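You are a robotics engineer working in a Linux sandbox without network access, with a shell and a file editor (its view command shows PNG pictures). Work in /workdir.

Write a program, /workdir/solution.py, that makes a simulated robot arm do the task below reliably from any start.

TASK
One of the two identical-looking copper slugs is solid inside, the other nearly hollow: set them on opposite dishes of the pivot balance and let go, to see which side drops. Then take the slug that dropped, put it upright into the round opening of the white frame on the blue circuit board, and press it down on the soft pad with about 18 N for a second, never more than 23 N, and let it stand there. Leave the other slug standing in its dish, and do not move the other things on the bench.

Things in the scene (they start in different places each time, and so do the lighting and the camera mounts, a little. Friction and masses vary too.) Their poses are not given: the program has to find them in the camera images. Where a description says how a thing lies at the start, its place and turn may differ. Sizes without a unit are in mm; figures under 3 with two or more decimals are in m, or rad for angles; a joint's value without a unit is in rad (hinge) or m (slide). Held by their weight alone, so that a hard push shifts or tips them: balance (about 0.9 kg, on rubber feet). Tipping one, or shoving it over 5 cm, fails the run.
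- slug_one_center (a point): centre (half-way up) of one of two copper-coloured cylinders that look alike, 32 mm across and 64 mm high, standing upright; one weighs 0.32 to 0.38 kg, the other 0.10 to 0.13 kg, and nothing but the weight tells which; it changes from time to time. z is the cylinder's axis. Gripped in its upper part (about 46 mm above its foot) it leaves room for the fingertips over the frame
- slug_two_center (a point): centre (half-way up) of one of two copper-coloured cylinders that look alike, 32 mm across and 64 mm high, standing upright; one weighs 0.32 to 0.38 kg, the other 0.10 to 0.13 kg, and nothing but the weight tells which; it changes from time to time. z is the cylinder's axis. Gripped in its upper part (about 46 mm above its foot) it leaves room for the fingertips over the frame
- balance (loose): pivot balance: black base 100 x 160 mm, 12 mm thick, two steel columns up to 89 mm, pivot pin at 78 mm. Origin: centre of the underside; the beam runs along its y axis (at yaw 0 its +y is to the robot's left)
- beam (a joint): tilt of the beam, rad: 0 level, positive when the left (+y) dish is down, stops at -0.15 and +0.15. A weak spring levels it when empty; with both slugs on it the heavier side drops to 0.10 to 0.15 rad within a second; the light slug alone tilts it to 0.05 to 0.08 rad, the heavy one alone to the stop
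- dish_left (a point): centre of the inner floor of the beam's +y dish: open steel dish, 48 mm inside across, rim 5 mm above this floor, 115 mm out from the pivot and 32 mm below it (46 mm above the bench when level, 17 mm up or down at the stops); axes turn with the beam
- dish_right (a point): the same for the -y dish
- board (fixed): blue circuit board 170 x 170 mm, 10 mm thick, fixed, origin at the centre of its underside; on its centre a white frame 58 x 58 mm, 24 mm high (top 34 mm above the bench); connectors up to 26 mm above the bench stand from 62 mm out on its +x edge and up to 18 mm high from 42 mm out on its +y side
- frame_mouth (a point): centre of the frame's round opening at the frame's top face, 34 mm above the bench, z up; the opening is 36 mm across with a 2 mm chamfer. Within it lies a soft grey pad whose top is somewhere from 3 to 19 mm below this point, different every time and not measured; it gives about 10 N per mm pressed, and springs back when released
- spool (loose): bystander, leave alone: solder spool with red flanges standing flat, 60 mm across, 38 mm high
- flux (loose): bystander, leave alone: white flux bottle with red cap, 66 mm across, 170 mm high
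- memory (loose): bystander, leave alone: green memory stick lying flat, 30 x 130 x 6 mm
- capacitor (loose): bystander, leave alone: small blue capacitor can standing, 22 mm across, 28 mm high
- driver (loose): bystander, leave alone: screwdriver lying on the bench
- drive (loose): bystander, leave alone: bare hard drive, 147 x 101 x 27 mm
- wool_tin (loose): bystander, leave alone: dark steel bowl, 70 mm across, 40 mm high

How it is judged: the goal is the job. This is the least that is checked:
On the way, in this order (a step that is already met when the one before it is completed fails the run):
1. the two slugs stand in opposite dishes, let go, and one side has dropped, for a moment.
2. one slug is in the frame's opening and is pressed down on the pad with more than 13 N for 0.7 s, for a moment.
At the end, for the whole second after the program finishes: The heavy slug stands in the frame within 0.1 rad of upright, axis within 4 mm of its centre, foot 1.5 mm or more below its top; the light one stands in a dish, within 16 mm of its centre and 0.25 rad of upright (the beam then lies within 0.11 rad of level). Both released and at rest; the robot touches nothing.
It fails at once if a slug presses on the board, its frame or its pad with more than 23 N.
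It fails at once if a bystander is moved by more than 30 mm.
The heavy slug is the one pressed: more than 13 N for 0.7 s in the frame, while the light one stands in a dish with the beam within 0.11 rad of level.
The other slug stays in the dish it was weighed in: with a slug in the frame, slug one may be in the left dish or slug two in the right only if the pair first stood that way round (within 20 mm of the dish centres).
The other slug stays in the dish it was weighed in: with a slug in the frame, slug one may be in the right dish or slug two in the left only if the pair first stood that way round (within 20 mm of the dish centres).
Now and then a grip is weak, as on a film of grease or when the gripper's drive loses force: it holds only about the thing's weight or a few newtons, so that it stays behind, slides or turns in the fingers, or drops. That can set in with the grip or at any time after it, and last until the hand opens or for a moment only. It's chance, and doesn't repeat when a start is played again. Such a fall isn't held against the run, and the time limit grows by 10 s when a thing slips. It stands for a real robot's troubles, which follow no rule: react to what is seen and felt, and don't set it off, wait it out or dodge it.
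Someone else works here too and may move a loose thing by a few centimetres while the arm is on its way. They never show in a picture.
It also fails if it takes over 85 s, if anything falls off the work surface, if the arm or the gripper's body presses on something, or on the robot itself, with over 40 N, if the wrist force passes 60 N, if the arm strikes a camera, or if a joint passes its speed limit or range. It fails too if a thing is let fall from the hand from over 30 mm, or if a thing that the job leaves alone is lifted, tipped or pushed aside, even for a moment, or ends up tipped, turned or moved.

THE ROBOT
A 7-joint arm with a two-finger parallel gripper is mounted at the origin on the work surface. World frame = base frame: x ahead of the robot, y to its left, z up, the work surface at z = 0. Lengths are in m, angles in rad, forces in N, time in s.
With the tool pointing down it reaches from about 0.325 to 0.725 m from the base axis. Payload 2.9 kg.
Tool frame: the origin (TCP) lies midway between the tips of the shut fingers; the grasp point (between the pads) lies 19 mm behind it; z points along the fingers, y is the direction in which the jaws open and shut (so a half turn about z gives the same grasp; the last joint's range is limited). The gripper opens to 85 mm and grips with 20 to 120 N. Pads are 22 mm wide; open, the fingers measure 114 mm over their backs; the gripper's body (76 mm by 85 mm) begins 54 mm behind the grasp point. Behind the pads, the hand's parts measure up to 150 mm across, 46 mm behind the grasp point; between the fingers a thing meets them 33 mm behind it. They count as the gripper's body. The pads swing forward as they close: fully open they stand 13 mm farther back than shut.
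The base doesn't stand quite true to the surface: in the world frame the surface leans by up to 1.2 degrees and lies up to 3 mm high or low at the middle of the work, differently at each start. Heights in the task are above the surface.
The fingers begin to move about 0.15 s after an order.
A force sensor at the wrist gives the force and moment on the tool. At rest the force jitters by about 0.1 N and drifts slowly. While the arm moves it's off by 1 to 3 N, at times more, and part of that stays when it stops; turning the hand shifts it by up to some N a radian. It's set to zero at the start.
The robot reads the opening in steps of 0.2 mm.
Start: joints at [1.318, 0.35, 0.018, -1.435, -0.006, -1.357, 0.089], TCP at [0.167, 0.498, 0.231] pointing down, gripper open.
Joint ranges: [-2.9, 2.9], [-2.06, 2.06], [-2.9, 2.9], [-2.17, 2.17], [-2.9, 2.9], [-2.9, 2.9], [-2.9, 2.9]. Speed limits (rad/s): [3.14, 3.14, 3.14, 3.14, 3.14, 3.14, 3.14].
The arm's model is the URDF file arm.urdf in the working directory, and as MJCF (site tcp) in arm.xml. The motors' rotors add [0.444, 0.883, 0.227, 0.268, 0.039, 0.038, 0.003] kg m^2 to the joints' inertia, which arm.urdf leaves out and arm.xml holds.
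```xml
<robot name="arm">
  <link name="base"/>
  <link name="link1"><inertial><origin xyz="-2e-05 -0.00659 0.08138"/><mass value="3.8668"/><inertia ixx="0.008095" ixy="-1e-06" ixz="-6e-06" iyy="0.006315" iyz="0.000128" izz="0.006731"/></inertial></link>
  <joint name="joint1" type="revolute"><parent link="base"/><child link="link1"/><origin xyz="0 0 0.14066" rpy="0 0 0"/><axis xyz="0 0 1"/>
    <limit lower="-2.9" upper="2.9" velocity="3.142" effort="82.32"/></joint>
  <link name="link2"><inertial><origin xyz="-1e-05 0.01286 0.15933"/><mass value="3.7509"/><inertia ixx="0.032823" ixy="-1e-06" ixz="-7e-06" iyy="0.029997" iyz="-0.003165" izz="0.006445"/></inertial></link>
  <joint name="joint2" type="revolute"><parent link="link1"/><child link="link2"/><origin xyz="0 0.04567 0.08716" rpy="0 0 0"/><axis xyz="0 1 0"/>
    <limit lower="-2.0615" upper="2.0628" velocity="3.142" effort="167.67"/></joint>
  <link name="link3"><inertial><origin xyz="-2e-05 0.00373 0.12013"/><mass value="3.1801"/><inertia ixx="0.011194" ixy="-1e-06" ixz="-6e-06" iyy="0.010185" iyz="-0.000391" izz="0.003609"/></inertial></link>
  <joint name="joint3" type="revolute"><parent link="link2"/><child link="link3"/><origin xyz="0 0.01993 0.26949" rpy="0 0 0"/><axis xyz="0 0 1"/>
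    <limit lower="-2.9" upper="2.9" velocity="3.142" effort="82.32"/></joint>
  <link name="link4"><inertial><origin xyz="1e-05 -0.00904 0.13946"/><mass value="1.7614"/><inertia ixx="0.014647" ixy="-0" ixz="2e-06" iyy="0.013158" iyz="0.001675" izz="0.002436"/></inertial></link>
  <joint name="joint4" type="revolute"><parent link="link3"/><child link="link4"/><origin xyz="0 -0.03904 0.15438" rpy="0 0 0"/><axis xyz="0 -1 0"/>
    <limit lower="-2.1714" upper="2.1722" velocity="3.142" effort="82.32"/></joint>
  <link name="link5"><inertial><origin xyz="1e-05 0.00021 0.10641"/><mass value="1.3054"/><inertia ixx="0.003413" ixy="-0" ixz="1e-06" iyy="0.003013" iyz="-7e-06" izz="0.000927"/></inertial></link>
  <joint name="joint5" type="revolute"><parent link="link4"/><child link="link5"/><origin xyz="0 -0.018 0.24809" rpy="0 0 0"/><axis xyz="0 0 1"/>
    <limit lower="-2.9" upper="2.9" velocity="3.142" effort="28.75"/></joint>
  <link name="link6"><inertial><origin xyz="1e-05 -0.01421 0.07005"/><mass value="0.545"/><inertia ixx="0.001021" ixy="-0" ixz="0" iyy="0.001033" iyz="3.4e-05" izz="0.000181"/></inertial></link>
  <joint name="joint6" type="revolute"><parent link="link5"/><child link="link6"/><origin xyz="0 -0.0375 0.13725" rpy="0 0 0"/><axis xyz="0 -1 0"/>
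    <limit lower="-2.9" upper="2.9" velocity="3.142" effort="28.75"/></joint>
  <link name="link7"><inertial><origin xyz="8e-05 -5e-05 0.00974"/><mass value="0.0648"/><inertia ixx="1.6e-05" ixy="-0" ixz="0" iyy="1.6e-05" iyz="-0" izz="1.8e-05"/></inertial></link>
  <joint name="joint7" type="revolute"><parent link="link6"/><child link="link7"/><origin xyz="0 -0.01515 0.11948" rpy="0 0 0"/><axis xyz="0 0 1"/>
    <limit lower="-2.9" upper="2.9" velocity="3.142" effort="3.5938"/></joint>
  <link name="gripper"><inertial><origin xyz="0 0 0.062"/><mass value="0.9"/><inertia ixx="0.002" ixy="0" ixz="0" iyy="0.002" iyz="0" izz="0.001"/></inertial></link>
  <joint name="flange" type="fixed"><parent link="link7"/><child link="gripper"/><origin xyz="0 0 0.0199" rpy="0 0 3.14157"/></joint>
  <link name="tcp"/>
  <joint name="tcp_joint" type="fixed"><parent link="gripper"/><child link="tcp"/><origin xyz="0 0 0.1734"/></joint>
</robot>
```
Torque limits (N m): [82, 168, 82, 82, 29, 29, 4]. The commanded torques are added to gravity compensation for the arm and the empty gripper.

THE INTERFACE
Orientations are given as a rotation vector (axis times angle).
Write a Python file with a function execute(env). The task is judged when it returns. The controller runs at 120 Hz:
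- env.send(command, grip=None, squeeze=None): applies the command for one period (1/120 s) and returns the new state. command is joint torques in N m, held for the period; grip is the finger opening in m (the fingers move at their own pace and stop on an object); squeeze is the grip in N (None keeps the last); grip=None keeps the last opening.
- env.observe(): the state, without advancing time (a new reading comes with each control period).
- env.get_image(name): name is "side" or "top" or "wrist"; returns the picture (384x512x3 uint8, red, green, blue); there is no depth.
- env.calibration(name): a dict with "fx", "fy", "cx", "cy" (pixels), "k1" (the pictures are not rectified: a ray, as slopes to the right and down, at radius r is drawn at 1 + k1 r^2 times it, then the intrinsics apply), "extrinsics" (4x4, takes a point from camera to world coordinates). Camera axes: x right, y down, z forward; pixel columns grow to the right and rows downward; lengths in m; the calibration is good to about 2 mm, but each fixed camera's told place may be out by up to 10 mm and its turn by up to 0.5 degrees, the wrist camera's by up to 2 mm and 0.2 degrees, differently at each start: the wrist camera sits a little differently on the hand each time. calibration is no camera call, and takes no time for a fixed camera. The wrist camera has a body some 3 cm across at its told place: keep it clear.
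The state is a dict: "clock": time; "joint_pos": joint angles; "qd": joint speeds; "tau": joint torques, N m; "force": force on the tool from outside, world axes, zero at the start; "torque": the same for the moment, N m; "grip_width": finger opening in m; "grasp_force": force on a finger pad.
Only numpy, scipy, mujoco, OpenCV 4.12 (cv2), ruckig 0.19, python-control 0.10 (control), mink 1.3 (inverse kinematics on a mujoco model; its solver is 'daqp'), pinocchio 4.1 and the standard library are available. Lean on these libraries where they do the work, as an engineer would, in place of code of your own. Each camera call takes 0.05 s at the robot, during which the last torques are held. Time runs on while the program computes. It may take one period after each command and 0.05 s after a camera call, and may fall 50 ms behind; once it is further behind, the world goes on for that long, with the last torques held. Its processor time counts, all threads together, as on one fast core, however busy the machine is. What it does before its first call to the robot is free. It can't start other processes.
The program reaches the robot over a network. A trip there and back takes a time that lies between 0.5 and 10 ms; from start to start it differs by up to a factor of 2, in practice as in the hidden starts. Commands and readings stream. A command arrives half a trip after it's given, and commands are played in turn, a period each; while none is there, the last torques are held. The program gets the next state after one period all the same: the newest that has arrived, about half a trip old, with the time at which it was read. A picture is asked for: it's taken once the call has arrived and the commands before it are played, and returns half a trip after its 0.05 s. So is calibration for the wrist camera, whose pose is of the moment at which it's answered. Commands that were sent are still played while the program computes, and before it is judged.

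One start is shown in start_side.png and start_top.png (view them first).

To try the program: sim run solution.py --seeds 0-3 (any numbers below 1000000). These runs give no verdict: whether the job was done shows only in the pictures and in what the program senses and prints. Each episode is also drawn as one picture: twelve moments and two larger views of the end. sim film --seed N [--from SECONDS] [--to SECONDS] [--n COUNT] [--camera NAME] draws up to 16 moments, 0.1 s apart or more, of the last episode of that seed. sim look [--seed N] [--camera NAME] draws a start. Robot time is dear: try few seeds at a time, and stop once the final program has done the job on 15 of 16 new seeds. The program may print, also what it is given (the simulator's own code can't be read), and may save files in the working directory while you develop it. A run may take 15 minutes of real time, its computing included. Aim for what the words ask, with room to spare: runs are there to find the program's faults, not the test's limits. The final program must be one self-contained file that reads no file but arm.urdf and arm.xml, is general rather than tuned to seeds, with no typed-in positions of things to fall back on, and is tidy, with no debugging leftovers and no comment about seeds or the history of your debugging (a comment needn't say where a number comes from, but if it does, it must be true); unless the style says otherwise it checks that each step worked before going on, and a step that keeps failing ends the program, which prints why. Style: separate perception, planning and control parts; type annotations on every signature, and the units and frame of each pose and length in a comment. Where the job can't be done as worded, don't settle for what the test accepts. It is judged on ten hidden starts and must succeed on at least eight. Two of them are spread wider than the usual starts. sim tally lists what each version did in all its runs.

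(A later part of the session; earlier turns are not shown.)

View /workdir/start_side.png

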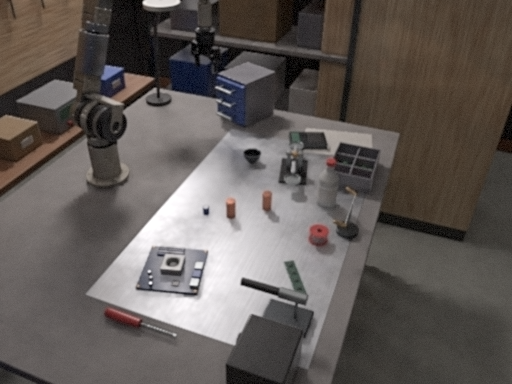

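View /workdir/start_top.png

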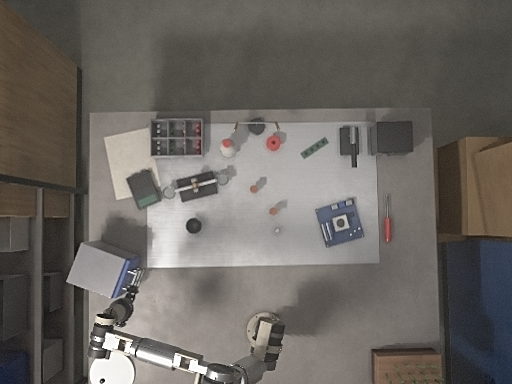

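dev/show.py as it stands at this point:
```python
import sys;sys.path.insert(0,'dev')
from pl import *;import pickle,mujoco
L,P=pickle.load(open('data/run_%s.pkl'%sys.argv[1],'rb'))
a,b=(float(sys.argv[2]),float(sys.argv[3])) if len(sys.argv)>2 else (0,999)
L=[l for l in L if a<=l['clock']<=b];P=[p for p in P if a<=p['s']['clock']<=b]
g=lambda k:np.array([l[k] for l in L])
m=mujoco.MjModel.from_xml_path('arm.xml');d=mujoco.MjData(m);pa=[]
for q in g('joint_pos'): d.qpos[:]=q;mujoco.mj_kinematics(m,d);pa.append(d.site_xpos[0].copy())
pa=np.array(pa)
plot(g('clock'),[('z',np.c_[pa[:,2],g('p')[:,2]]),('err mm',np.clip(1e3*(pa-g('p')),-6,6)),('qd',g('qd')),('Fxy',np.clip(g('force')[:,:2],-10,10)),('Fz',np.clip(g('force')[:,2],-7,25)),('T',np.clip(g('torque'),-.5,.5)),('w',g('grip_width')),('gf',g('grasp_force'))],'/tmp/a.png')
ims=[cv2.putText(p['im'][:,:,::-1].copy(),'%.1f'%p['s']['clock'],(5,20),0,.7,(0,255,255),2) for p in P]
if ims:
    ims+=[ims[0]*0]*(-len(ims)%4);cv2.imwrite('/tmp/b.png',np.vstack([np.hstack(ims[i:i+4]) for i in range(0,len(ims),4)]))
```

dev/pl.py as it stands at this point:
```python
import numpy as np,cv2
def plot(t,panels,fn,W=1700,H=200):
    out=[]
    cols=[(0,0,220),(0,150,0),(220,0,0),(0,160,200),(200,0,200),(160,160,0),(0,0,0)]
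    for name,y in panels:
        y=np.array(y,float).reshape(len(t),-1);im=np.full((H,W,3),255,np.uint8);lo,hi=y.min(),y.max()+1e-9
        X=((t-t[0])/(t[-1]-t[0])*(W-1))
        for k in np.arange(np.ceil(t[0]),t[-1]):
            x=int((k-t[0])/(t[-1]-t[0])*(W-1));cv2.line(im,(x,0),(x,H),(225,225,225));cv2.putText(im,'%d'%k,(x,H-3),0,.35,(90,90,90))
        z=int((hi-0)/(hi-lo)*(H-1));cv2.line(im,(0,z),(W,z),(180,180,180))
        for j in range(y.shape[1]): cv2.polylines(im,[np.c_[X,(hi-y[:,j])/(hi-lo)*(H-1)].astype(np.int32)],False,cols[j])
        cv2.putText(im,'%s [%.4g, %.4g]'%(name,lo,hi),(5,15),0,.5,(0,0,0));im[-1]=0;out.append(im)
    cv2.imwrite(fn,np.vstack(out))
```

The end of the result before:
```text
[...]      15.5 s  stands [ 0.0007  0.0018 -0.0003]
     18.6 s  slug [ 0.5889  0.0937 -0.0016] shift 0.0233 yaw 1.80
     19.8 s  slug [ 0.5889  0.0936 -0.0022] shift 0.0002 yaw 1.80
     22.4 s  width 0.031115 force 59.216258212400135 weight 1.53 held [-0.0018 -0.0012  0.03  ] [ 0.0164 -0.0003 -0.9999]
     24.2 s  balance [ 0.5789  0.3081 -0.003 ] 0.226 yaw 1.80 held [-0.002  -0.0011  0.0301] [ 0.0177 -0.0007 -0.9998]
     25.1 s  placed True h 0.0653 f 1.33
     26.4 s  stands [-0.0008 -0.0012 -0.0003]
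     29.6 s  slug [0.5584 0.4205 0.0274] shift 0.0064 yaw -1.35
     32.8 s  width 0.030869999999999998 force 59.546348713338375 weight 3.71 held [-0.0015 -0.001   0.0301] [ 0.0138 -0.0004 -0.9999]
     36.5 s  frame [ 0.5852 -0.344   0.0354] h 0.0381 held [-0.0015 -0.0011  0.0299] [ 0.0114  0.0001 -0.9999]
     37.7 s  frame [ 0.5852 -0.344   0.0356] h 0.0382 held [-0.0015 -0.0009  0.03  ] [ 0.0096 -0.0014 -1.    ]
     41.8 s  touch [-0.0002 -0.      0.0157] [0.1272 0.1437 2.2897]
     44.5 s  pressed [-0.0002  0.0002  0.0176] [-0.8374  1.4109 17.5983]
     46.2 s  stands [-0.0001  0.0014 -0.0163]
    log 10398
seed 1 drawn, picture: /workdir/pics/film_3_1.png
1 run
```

```bash
cd /workdir; python dev/show.py 10398
```

View /tmp/a.png

View /tmp/b.png

View /workdir/pics/film_3_1.png

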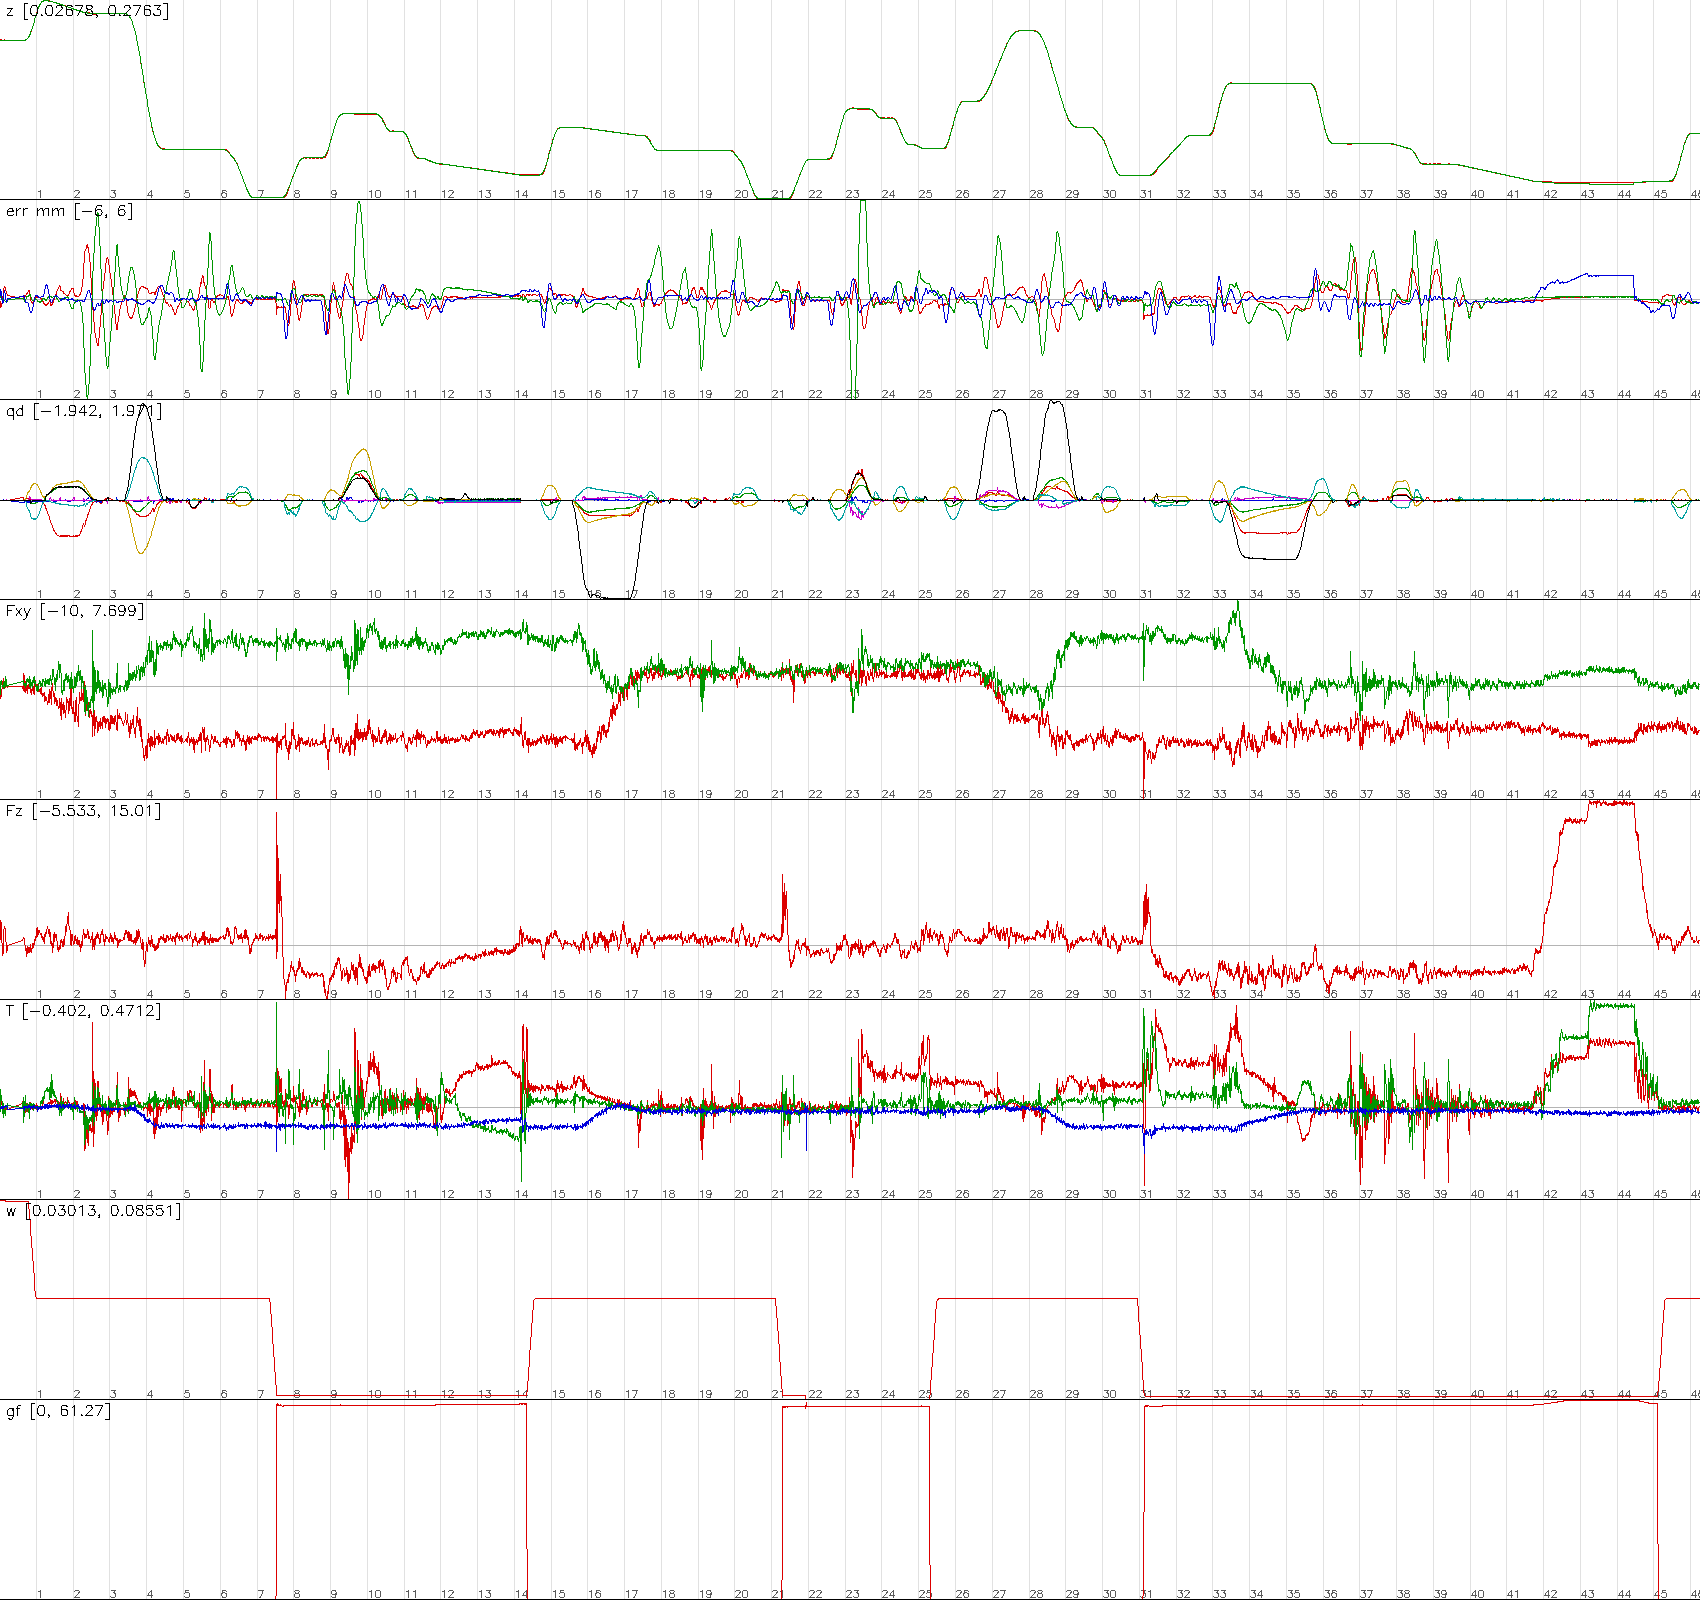

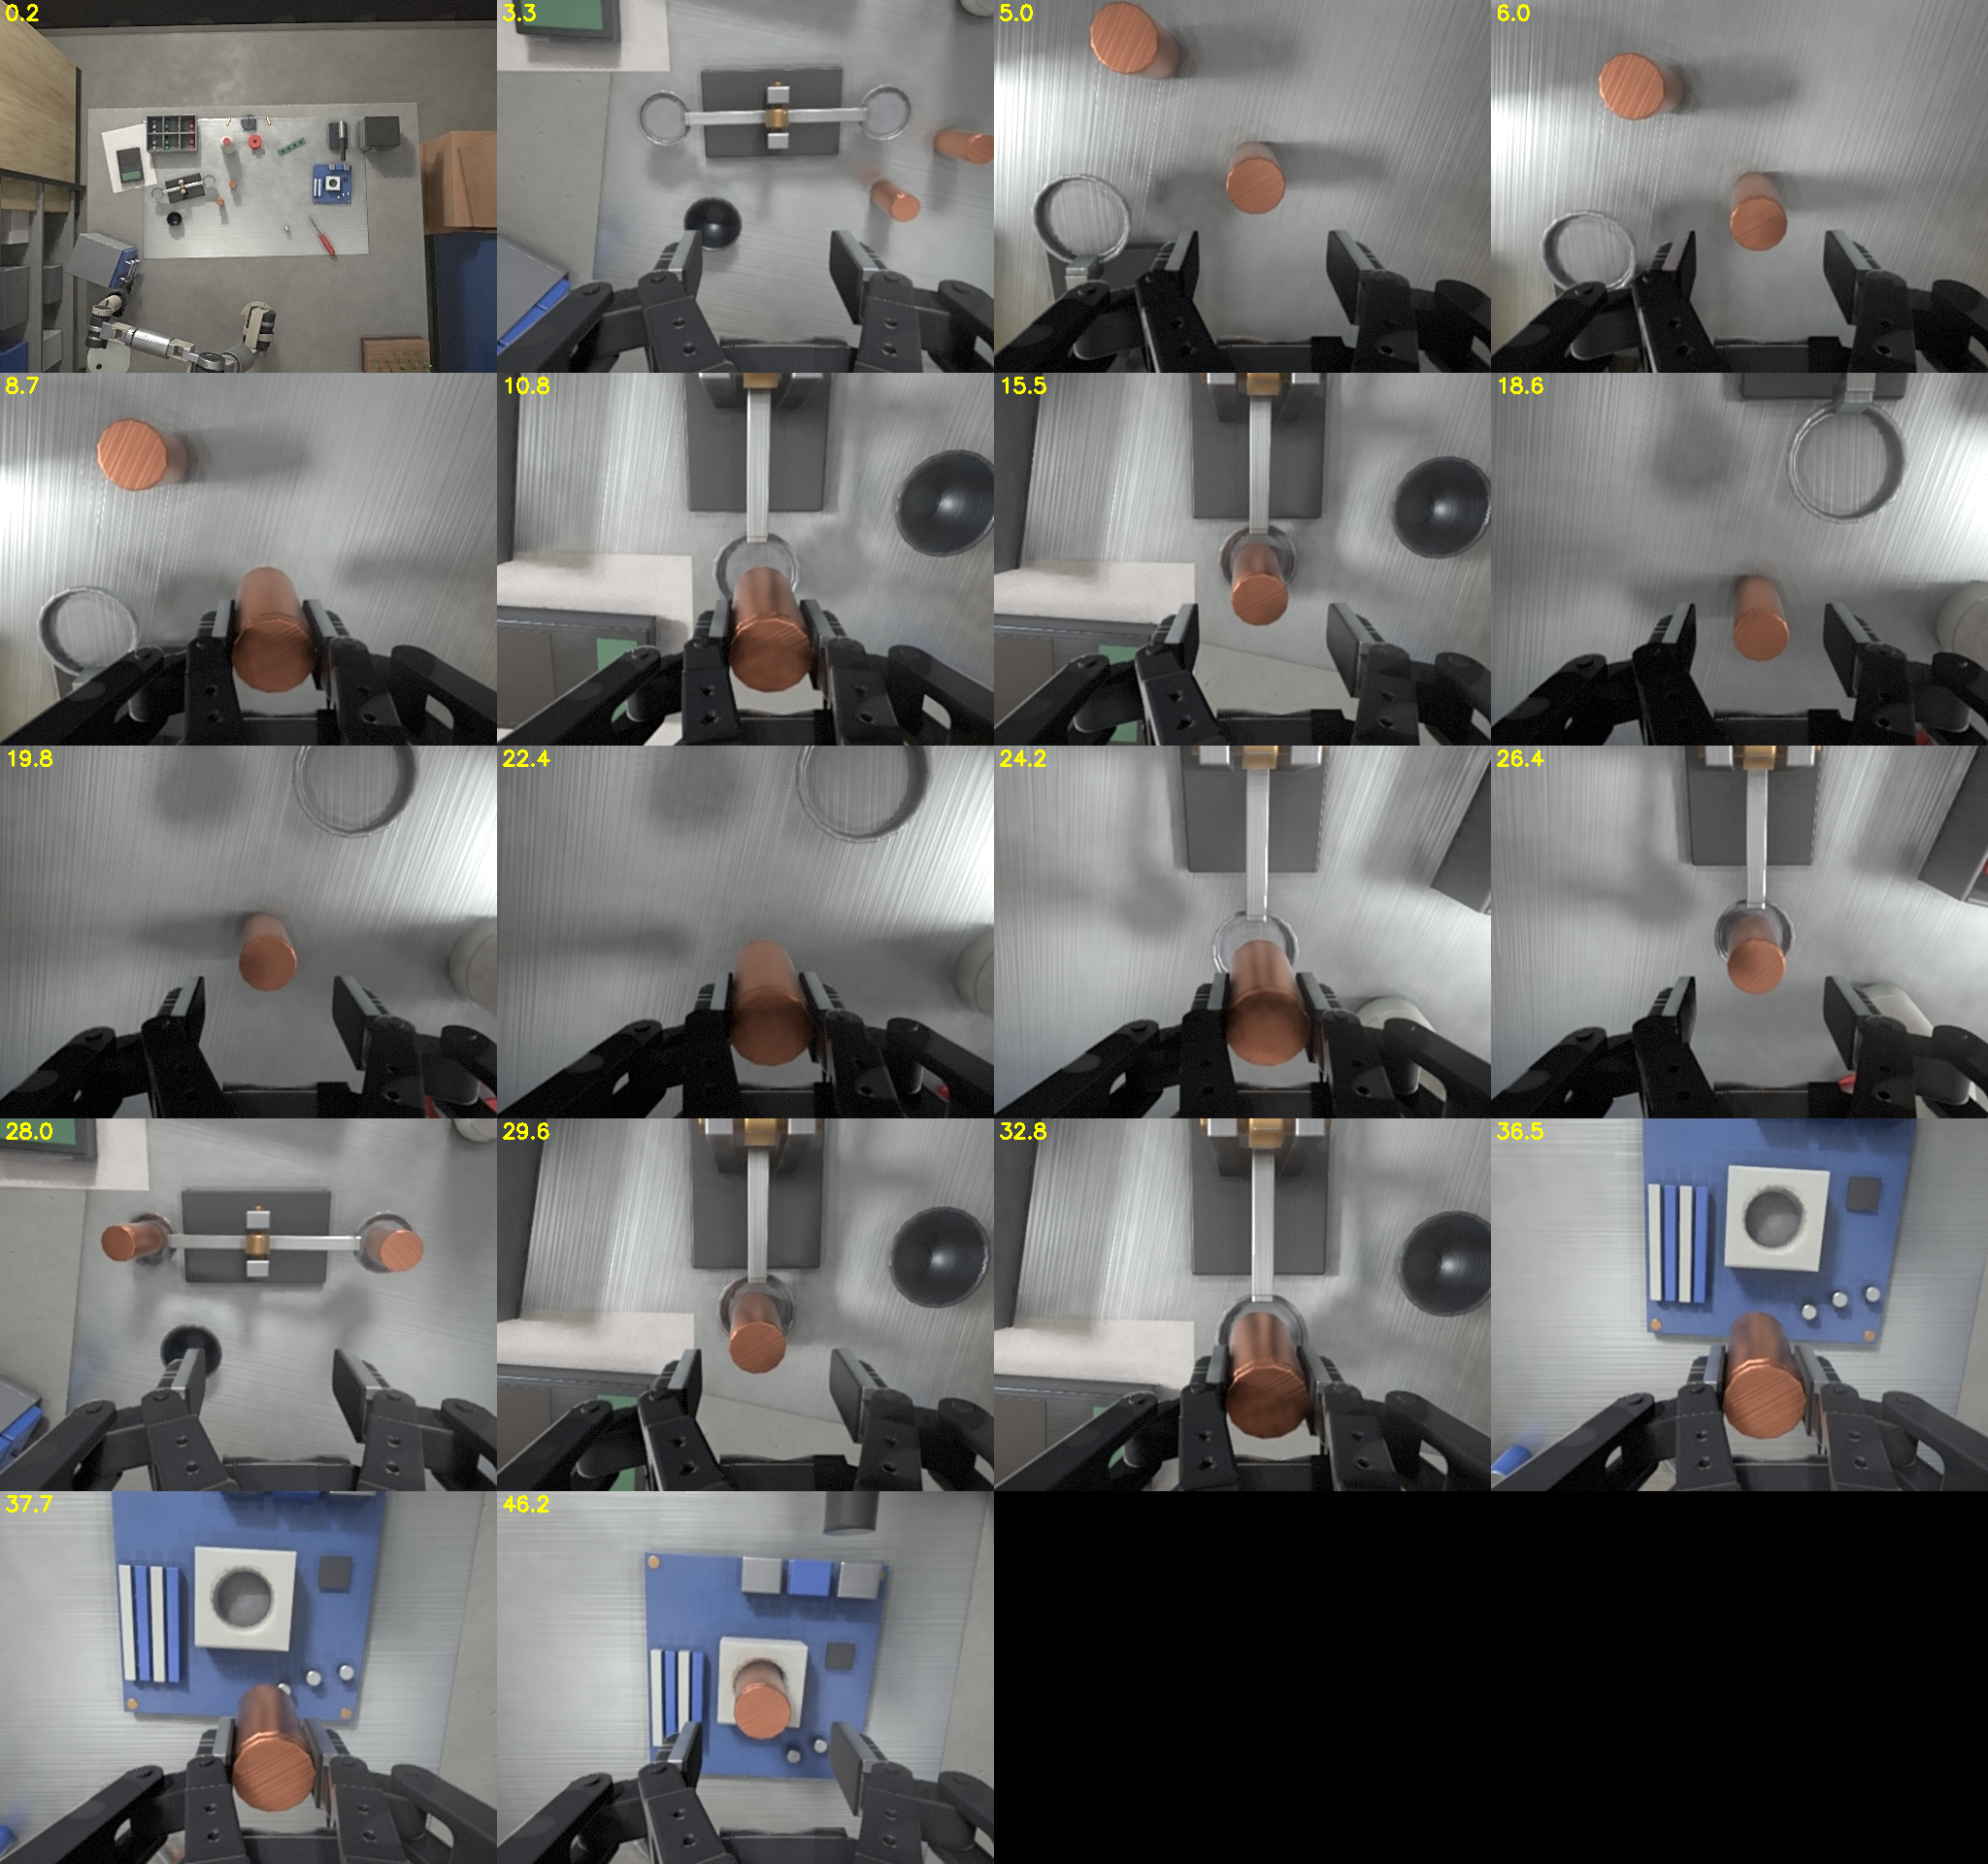

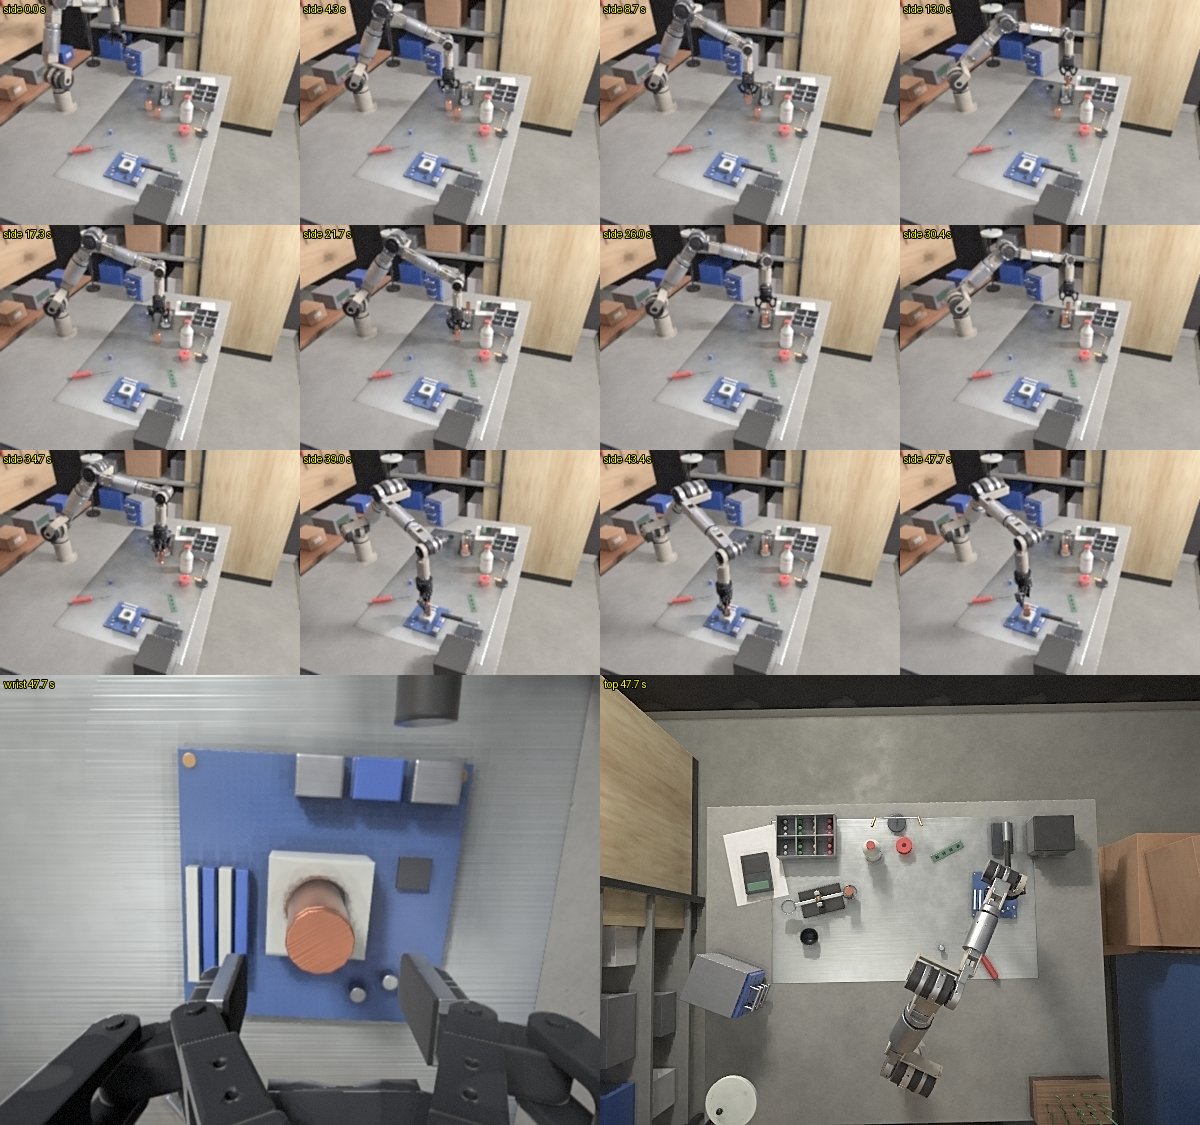

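```bash
cd /workdir; cat > dev/j1.py <<'E'
import sys;sys.path.insert(0,'dev')
from pl import *;import pickle,mujoco
L,P=pickle.load(open('data/run_%s.pkl'%sys.argv[1],'rb'))
a,b=float(sys.argv[2]),float(sys.argv[3])
L=[l for l in L if a<=l['clock']<=b];g=lambda k:np.array([l[k] for l in L]);t=g('clock');q=g('joint_pos');qd=g('qd');p=g('p')
qr=np.arctan2(p[:,1],p[:,0])+np.arcsin(.04409/np.hypot(p[:,0],p[:,1]))
th=np.vstack([np.zeros(7),np.cumsum((qd[1:]+qd[:-1])/2*np.diff(t)[:,None],0)]);de=(th-q+q[0])*1e3
plot(t,[('e1, em',np.c_[(q[:,0]-qr)*1e3,(q[:,0]-qr)*1e3+de[:,0]-de[:,0].mean()]),('qd1,vl,vr',np.c_[qd[:,0],np.gradient(q[:,0],t),np.gradient(qr,t)]),('delta',de[:,[0,2,4]]),('u1,tau',np.c_[g('u')[:,0],g('tau')[:,0]]),('q3,q5',q[:,[2,4]]*1e3),('u3,u5',g('u')[:,[2,4]])],'/tmp/a.png',H=250)
E
python dev/j1.py 10398 35.5 41
```

View /tmp/a.png

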